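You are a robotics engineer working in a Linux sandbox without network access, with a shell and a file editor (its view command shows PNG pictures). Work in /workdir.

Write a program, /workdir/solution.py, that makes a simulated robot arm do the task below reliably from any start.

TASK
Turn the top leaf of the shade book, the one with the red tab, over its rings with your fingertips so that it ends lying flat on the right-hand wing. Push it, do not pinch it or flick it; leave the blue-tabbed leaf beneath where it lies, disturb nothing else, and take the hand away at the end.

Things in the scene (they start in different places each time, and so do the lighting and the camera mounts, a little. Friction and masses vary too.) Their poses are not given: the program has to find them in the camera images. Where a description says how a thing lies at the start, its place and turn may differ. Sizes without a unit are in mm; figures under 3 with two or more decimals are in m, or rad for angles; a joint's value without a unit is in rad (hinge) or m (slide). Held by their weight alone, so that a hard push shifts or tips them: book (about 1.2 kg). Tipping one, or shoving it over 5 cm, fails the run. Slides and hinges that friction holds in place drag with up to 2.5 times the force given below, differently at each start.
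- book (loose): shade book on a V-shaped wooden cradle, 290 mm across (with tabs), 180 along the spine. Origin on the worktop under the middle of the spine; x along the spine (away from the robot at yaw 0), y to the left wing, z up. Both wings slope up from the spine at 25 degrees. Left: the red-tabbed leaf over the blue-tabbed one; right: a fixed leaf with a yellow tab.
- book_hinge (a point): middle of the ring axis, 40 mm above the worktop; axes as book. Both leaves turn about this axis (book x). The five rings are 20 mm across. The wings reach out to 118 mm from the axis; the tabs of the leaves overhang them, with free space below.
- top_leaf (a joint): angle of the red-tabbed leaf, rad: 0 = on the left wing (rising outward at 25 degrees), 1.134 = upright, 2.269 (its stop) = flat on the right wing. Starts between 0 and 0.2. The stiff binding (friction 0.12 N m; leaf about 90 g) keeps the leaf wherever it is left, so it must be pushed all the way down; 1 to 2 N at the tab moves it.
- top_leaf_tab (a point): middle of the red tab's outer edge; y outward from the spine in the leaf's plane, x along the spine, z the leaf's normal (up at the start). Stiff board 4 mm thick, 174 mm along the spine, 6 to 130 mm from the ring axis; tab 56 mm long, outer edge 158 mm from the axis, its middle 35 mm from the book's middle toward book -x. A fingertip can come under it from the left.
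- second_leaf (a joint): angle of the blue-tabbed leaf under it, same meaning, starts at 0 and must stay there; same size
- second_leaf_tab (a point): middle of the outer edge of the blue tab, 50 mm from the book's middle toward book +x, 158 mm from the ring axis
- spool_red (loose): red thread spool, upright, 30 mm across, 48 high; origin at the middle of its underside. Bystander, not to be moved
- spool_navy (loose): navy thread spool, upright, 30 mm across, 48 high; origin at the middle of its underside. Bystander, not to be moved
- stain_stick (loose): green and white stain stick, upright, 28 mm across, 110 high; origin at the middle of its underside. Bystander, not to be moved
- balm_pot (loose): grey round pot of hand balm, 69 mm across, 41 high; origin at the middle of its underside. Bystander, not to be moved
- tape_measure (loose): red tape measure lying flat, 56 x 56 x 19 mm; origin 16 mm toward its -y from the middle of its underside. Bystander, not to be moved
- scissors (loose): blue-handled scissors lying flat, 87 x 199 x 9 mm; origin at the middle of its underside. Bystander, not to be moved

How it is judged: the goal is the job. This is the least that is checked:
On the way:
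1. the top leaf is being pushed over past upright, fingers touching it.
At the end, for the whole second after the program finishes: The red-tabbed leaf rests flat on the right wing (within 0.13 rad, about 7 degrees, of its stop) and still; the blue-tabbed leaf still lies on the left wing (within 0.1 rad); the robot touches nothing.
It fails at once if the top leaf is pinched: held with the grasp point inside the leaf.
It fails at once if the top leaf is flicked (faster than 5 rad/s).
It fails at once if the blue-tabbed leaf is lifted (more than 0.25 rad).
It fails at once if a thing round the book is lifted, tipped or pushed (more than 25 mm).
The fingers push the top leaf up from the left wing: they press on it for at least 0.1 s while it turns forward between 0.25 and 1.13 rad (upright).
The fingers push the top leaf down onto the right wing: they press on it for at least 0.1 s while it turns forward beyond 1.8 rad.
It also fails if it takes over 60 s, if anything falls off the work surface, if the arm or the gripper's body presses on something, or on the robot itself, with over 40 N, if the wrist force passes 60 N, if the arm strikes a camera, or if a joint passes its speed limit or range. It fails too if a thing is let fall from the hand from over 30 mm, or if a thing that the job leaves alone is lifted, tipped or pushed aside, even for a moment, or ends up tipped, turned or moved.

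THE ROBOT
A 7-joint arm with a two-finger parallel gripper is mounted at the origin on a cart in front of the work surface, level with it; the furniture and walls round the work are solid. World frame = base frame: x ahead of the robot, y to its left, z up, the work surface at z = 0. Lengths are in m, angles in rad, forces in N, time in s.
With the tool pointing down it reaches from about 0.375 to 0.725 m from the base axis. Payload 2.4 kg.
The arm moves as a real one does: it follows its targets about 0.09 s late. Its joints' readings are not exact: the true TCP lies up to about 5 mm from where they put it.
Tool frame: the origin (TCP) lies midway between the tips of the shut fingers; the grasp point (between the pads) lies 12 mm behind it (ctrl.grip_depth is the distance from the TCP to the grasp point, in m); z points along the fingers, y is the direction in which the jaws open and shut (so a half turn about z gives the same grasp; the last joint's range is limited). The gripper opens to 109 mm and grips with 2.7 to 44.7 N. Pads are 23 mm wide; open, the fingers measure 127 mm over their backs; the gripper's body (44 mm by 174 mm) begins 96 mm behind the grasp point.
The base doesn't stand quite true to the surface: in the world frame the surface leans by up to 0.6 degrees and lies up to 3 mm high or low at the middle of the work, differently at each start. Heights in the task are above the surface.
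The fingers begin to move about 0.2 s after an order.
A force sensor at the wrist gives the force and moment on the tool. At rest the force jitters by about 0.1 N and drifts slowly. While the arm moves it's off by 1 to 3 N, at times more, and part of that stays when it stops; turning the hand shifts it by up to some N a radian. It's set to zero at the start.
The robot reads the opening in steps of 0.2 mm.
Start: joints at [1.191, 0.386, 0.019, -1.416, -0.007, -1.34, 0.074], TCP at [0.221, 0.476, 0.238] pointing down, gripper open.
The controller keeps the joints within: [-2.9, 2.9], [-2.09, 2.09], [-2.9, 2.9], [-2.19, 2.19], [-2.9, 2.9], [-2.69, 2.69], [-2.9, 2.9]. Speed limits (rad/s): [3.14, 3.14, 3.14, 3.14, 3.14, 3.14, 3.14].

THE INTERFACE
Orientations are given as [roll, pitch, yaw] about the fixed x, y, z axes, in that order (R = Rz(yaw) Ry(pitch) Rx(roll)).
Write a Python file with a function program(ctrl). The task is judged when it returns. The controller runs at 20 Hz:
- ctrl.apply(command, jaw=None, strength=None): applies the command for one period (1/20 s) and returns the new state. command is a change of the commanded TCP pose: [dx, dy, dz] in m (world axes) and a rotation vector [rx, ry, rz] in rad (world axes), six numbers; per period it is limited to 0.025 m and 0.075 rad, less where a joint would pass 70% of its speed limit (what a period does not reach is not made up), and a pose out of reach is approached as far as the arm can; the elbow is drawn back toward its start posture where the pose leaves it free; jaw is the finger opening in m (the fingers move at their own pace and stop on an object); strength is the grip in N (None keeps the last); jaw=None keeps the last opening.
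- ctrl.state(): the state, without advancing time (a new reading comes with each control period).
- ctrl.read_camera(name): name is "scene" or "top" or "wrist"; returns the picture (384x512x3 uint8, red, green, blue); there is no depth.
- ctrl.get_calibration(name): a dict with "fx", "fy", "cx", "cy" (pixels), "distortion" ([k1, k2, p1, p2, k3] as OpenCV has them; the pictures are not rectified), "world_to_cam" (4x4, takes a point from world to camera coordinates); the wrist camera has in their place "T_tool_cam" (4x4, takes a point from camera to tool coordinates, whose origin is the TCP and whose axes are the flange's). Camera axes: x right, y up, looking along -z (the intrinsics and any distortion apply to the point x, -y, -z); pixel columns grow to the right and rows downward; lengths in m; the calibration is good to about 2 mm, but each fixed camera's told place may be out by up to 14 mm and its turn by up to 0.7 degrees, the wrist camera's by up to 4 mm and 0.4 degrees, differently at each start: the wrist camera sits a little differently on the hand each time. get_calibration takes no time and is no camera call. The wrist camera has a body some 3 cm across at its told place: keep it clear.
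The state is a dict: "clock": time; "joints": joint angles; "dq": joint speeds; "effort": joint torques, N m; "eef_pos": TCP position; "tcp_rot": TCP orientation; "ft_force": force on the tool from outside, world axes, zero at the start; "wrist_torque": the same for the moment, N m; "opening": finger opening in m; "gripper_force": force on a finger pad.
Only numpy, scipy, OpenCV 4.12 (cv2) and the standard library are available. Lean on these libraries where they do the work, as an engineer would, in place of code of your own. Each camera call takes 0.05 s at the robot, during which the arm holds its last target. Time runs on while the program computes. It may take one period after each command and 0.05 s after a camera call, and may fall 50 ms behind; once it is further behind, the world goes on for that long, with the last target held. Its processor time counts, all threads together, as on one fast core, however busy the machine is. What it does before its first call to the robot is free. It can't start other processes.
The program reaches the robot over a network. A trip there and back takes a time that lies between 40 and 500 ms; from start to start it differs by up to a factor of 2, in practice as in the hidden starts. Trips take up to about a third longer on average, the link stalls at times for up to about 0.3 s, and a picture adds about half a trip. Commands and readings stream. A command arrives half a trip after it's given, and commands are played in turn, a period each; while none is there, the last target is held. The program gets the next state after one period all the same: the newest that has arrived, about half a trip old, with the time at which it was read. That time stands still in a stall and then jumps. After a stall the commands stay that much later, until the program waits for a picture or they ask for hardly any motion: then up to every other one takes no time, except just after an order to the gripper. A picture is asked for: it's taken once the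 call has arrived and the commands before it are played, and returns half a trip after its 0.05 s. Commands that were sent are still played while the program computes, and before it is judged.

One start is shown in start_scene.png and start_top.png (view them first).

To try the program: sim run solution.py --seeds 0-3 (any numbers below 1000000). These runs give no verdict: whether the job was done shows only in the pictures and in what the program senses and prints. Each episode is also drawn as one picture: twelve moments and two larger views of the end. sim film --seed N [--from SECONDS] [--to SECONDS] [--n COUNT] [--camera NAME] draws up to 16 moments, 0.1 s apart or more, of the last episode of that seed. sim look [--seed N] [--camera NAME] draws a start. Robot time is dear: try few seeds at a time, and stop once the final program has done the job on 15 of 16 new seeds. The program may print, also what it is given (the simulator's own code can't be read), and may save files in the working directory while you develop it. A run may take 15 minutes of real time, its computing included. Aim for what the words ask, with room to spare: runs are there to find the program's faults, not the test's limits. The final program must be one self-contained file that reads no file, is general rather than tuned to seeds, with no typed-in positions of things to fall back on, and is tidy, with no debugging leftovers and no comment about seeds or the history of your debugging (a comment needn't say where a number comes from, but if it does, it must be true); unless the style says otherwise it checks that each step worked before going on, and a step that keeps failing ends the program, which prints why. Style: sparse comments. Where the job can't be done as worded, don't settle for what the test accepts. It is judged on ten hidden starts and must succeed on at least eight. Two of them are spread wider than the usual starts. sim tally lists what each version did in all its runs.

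View /workdir/start_scene.png

View /workdir/start_top.png

```bash
cd /workdir; ls -la; sim --help; sim run --help; sim look --help; sim film --help; nproc; python3 -c "import cv2,scipy,numpy;print(cv2.__version__,scipy.__version__,numpy.__version__)"
```

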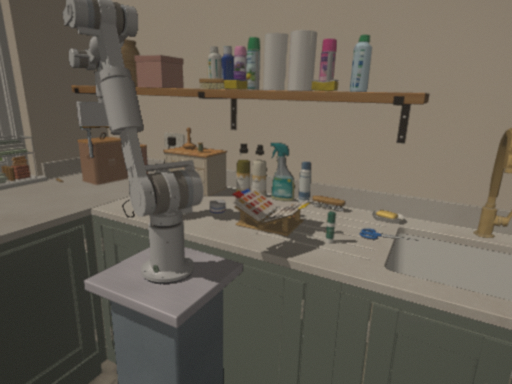

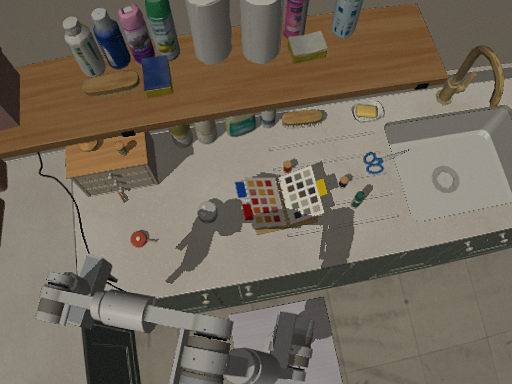

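```text
total 576
drwxr-xr-x  3 agent agent   4096 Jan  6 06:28 .
drwxr-xr-x 23 root  root    4096 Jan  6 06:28 ..
drwxr-xr-x  2 agent agent   4096 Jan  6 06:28 pics
-rw-r--r--  1 agent agent 253061 Jan  1  1970 start_scene.png
-rw-r--r--  1 agent agent 321843 Jan  1  1970 start_top.png
usage: sim [-h] {run,look,film,tally} ...

positional arguments:
  {run,look,film,tally}

options:
  -h, --help            show this help message and exit
usage: sim run [-h] [--seeds SEEDS] [--film] program

positional arguments:
  program

options:
  -h, --help     show this help message and exit
  --seeds SEEDS
  --film
usage: sim look [-h] [--seed SEED] [--camera CAMERA]

options:
  -h, --help       show this help message and exit
  --seed SEED
  --camera CAMERA
usage: sim film [-h] [--seed SEED] [--from START] [--to STOP] [--n N]
                [--camera CAMERA]

options:
  -h, --help       show this help message and exit
  --seed SEED
  --from START
  --to STOP
  --n N
  --camera CAMERA
4
4.12.0 1.16.1 2.3.5
```

```bash
cd /workdir; for s in 0 1 2 3 4 5; do sim look --seed $s --camera top; done; sim look --seed 0 --camera wrist; sim look --seed 0; ls pics
```

```text
picture: /workdir/pics/look_1.png
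picture: /workdir/pics/look_2.png
picture: /workdir/pics/look_3.png
picture: /workdir/pics/look_4.png
picture: /workdir/pics/look_5.png
picture: /workdir/pics/look_6.png
picture: /workdir/pics/look_7.png
picture: /workdir/pics/look_8.png
look_1.png
look_2.png
look_3.png
look_4.png
look_5.png
look_6.png
look_7.png
look_8.png
```

```bash
cd /workdir; python3 -c "
import cv2,numpy as np
im=[cv2.imread(f'pics/look_{i}.png') for i in range(1,9)]
print([i.shape for i in im])
im=[cv2.resize(i,(640,480)) for i in im]
im.append(im[0]*0)
cv2.imwrite('m.png',np.vstack([np.hstack(im[i:i+3]) for i in (0,3,6)]))"
```

View /workdir/m.png

```text
[(384, 512, 3), (384, 512, 3), (384, 512, 3), (384, 512, 3), (384, 512, 3), (384, 512, 3), (384, 512, 3), (384, 512, 3)]
```

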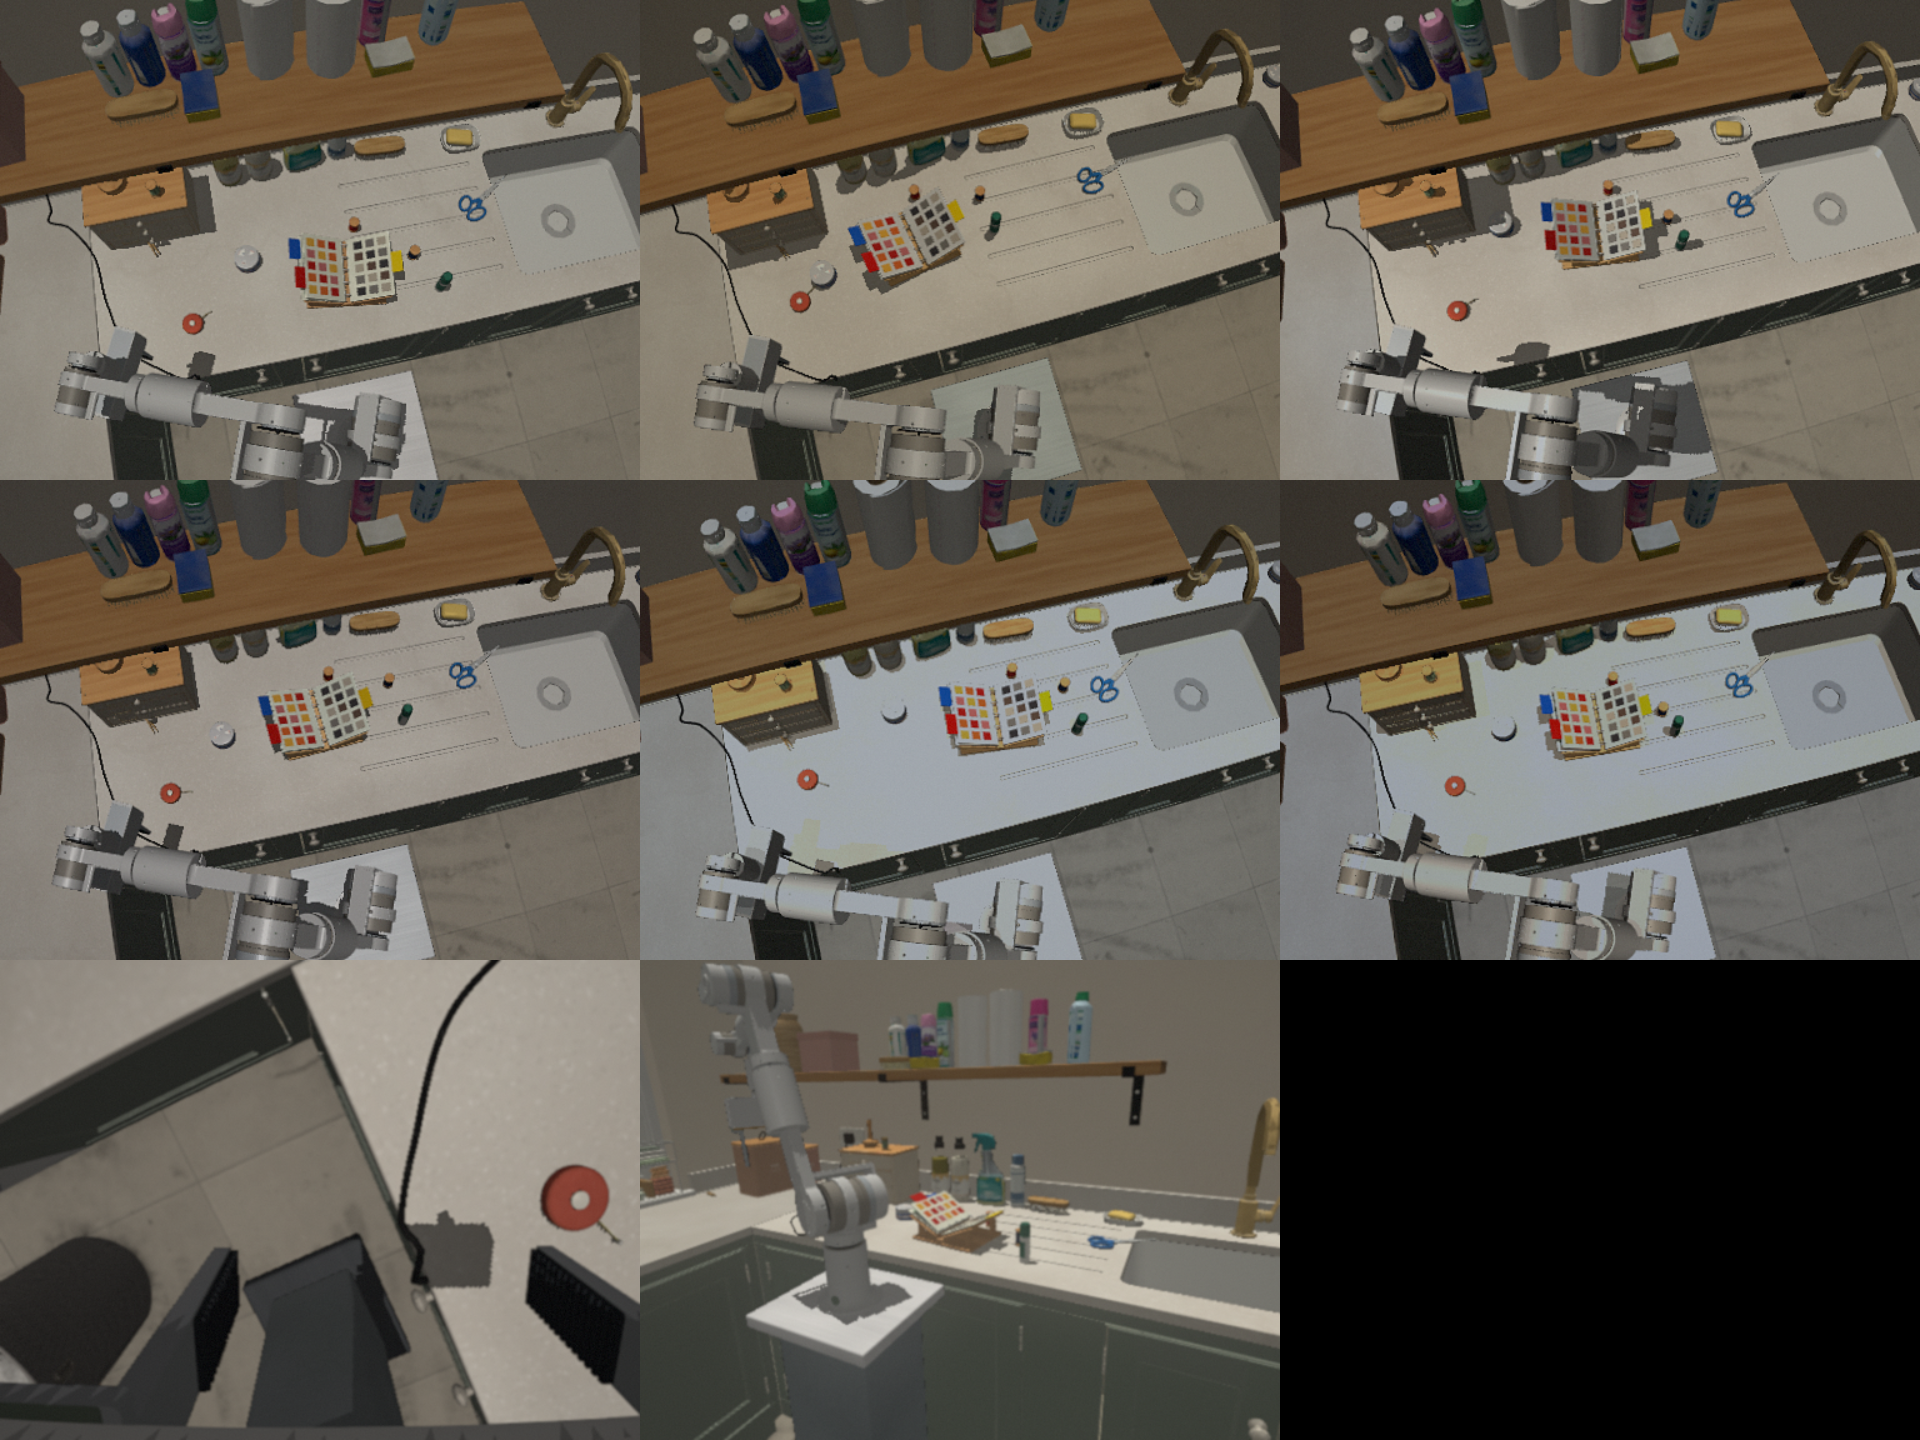

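```bash
cd /workdir; mkdir -p d; cat > p0.py <<'E'
import numpy as np, cv2, pickle
def program(ctrl):
    np.set_printoptions(precision=4,suppress=True)
    s=ctrl.state(); print(s)
    out={}
    for n in ['scene','top','wrist']:
        c=ctrl.get_calibration(n); print(n,c)
        out[n]=(c,ctrl.read_camera(n)); print(ctrl.state()['clock'])
    out['s']=s
    pickle.dump(out,open('d/p0.pkl','wb'))
    print([a for a in dir(ctrl) if not a.startswith('_')], ctrl.grip_depth)
E
sim run p0.py --seeds 1
```

```text
seed 1: ran (1.97 s)
  peaks (forces smoothed over 0.04 s; joint_speed as a share of its limit): {'wrist_N': 0.16, 'joint_speed': 0.0}
  printed:
    {'clock': 0.0, 'joints': array([ 1.1933,  0.3857,  0.0219, -1.4193, -0.0048, -1.3417,  0.0733]), 'dq': array([ 0.0024, -0.0002,  0.0034,  0.0031,  0.0016,  0.0045,  0.0046]), 'effort': array([ -0.2224, -23.9639,  -1.0134,   8.5274,  -0.3555,   0.0774,
             0.0224]), 'eef_pos': array([0.2174, 0.4759, 0.2372]), 'tcp_rot': array([-3.1384,  0.0053,  1.1415]), 'ft_force': array([0., 0., 0.]), 'wrist_torque': array([ 0.002 , -0.0046,  0.0014]), 'gripper_force': 0.0, 'opening': 0.10879599999999999}
    scene {'fx': 343.5571455453411, 'fy': 343.5571455453411, 'cx': 252.9275810954432, 'cy': 191.07495749121605, 'distortion': array([0.03, 0.  , 0.  , 0.  , 0.  ]), 'world_to_cam': array([[ 0.4709, -0.8821, -0.0102, -0.2407],
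           [ 0.2571,  0.1262,  0.9581, -0.2342],
           [-0.8439, -0.4538,  0.2862, -0.9596],
           [ 0.    ,  0.    ,  0.    ,  1.    ]])}
    0.175
    top {'fx': 463.60552805107193, 'fy': 463.60552805107193, 'cx': 252.87528999774773, 'cy': 189.7089589927721, 'distortion': array([-0.1715,  0.    ,  0.    ,  0.    ,  0.    ]), 'world_to_cam': array([[-0.2603, -0.9655, -0.0113,  0.1403],
           [ 0.9153, -0.2504,  0.3153, -0.4751],
           [-0.3072,  0.0718,  0.9489, -1.4457],
           [ 0.    ,  0.    ,  0.    ,  1.    ]])}
    0.3667
    wrist {'fx': 401.21433840239206, 'fy': 401.21433840239206, 'cx': 256.07052273042274, 'cy': 194.5767842532976, 'distortion': array([-0.0954,  0.    ,  0.    ,  0.    ,  0.    ]), 'T_tool_cam': array([[-0.0009,  0.974 ,  0.2264,  0.0667],
           [ 1.    ,  0.001 , -0.0005, -0.0234],
           [-0.0007,  0.2264, -0.974 , -0.1781],
           [ 0.    ,  0.    ,  0.    ,  1.    ]])}
    0.575
    ['IKError', 'apply', 'get_calibration', 'grip_depth', 'read_camera', 'state'] 0.0115
1 run
```

```bash
cd /workdir; python3 -c "
import cv2,pickle,numpy as np
d=pickle.load(open('d/p0.pkl','rb'))
for n in ['scene','top']:
    cv2.imwrite(f'd/{n}.png',cv2.resize(d[n][1][...,::-1],None,fx=3,fy=3,interpolation=cv2.INTER_CUBIC))
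"
```

View /workdir/d/scene.png

View /workdir/d/top.png

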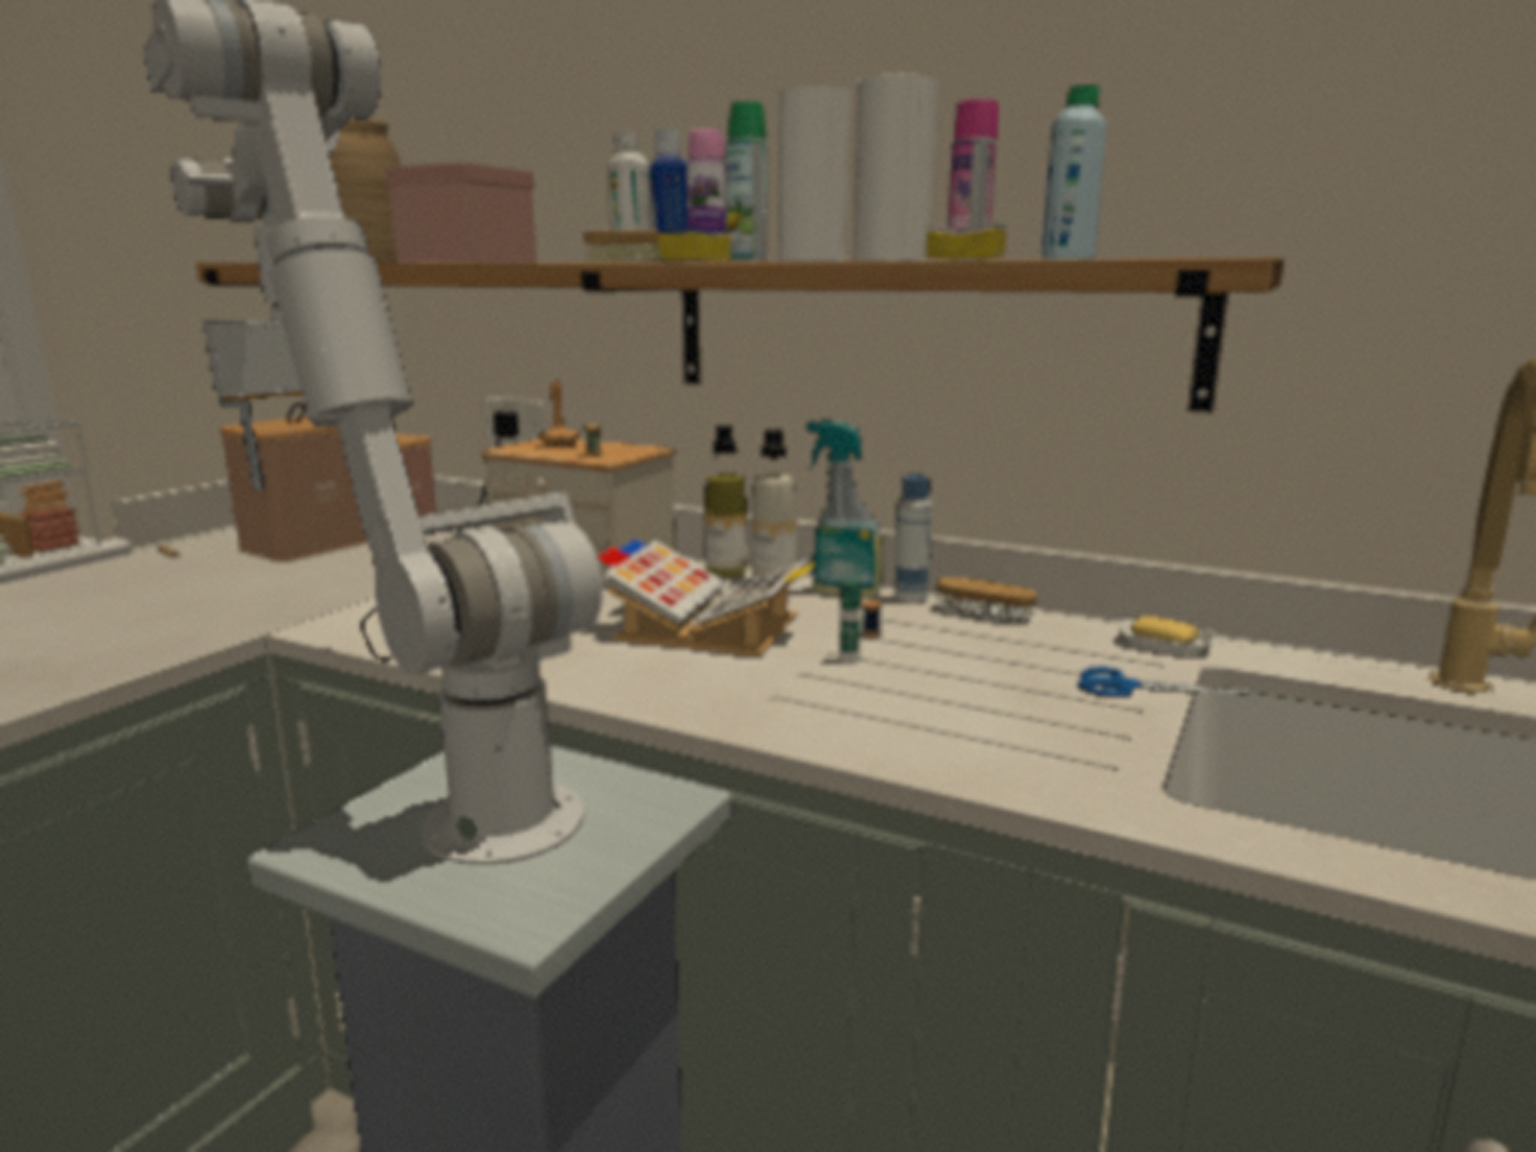

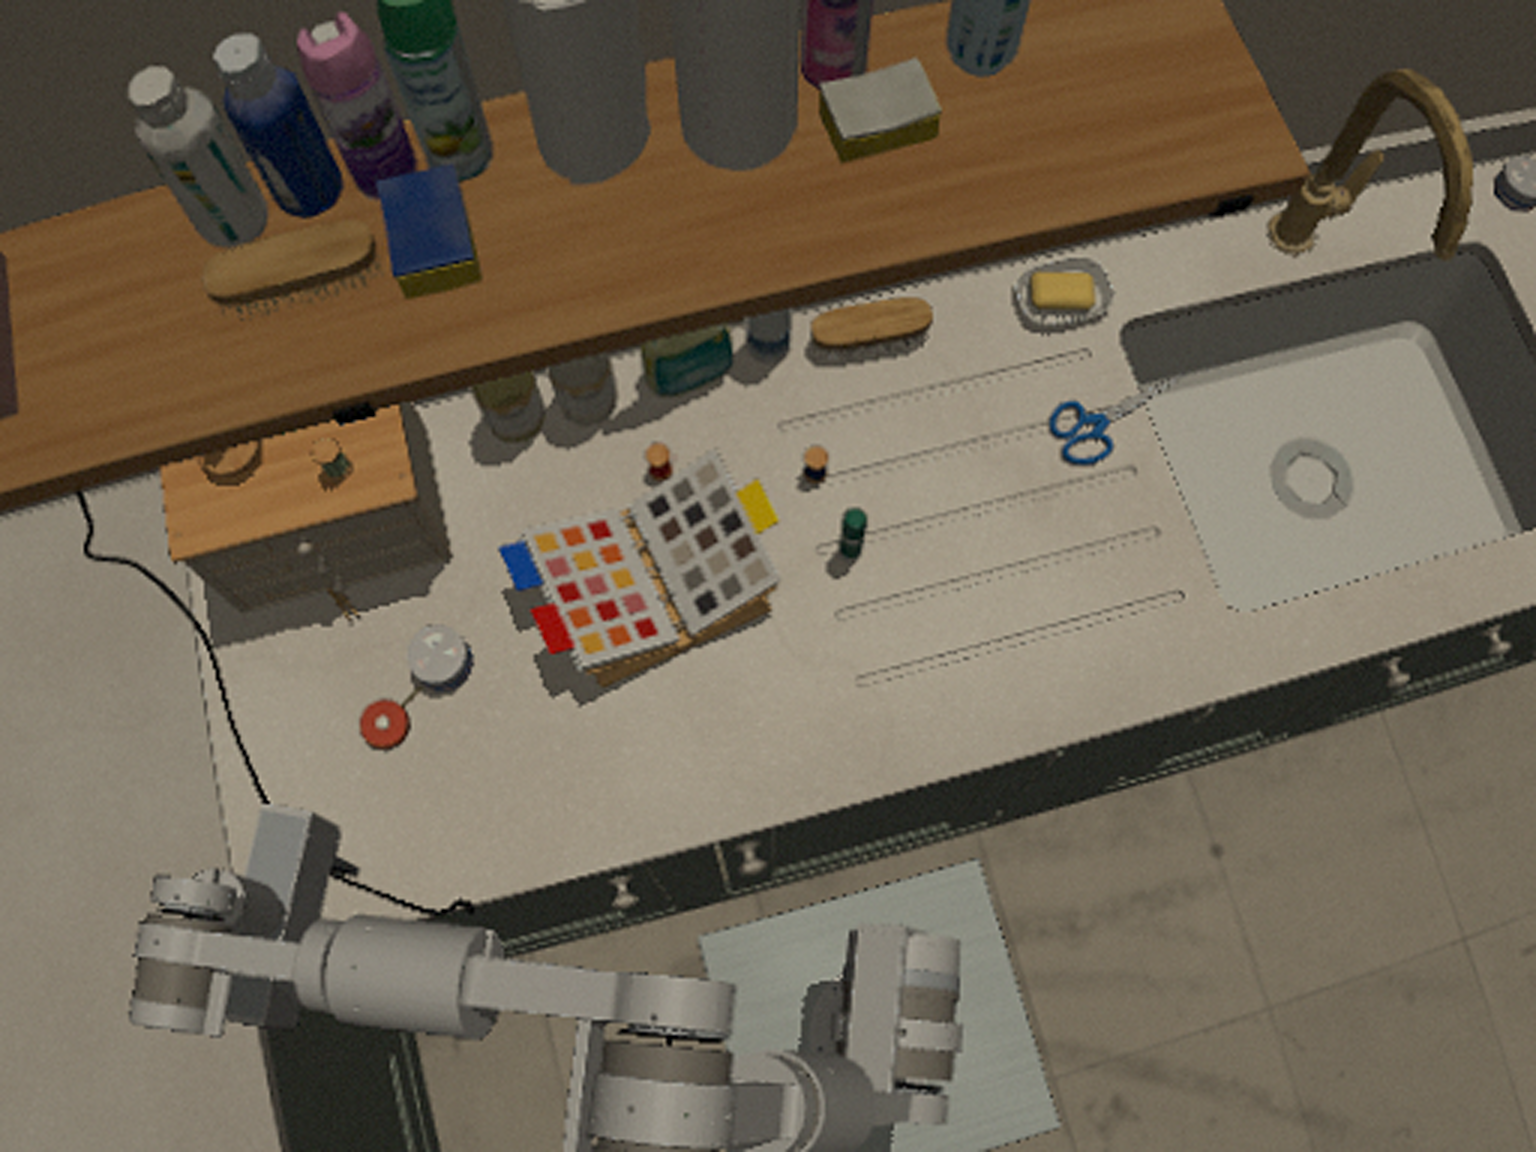

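```bash
cd /workdir; cat > tri.py <<'E'
import cv2,pickle,numpy as np
np.set_printoptions(precision=3,suppress=True)
d=pickle.load(open('d/p0.pkl','rb'))
def ray(n,p):
    c=d[n][0];K=np.array([[c['fx'],0,c['cx']],[0,c['fy'],c['cy']],[0,0,1]])
    u=cv2.undistortPoints((np.array([[p]],float)-1)/3,K,c['distortion'])[0,0]
    T=np.linalg.inv(c['world_to_cam']);v=T[:3,:3]@[u[0],-u[1],-1]
    return T[:3,3],v/np.linalg.norm(v)
def tri(a,b):
    A=0;B=0
    for o,v in (ray('scene',a),ray('top',b)):
        M=np.eye(3)-np.outer(v,v);A=A+M;B=B+M@o
    return np.linalg.solve(A,B)
def pl(n,p,z):
    o,v=ray(n,p);return o+v*(z-o[2])/v[2]
print(ray('top',(0,0))[0],ray('scene',(0,0))[0])
print('shelf bracket R',tri((1192,283),(1232,206)),'L',tri((590,281),(354,412)))
print('chest top front right',tri((610,466),(414,497)),'left',tri((486,455),(172,556)))
print('chest bottom',pl('top',(450,560),0),pl('top',(243,612),0))
print('red',tri((612,556),(552,630)),'blue',tri((633,547),(522,566)),'yellow',tri((797,574),(757,506)))
print('bottles',pl('top',(515,435),0),pl('top',(690,392),0), tri((850,590),(853,518)))
print('balm',pl('top',(437,655),.04))
E
python3 tri.py
```

```text
[0.027 0.12  1.523] [-0.636 -0.618  0.497]
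shelf bracket R [ 0.596 -0.474  0.467] L [0.599 0.327 0.476]
chest top front right [0.633 0.336 0.202] left [0.643 0.6   0.198]
chest bottom [0.628 0.351 0.   ] [0.631 0.605 0.   ]
red [0.487 0.235 0.107] blue [0.568 0.253 0.099] yellow [ 0.571 -0.014  0.09 ]
bottles [0.764 0.244 0.   ] [0.762 0.027 0.   ] [ 0.527 -0.112  0.093]
balm [0.506 0.381 0.04 ]
```

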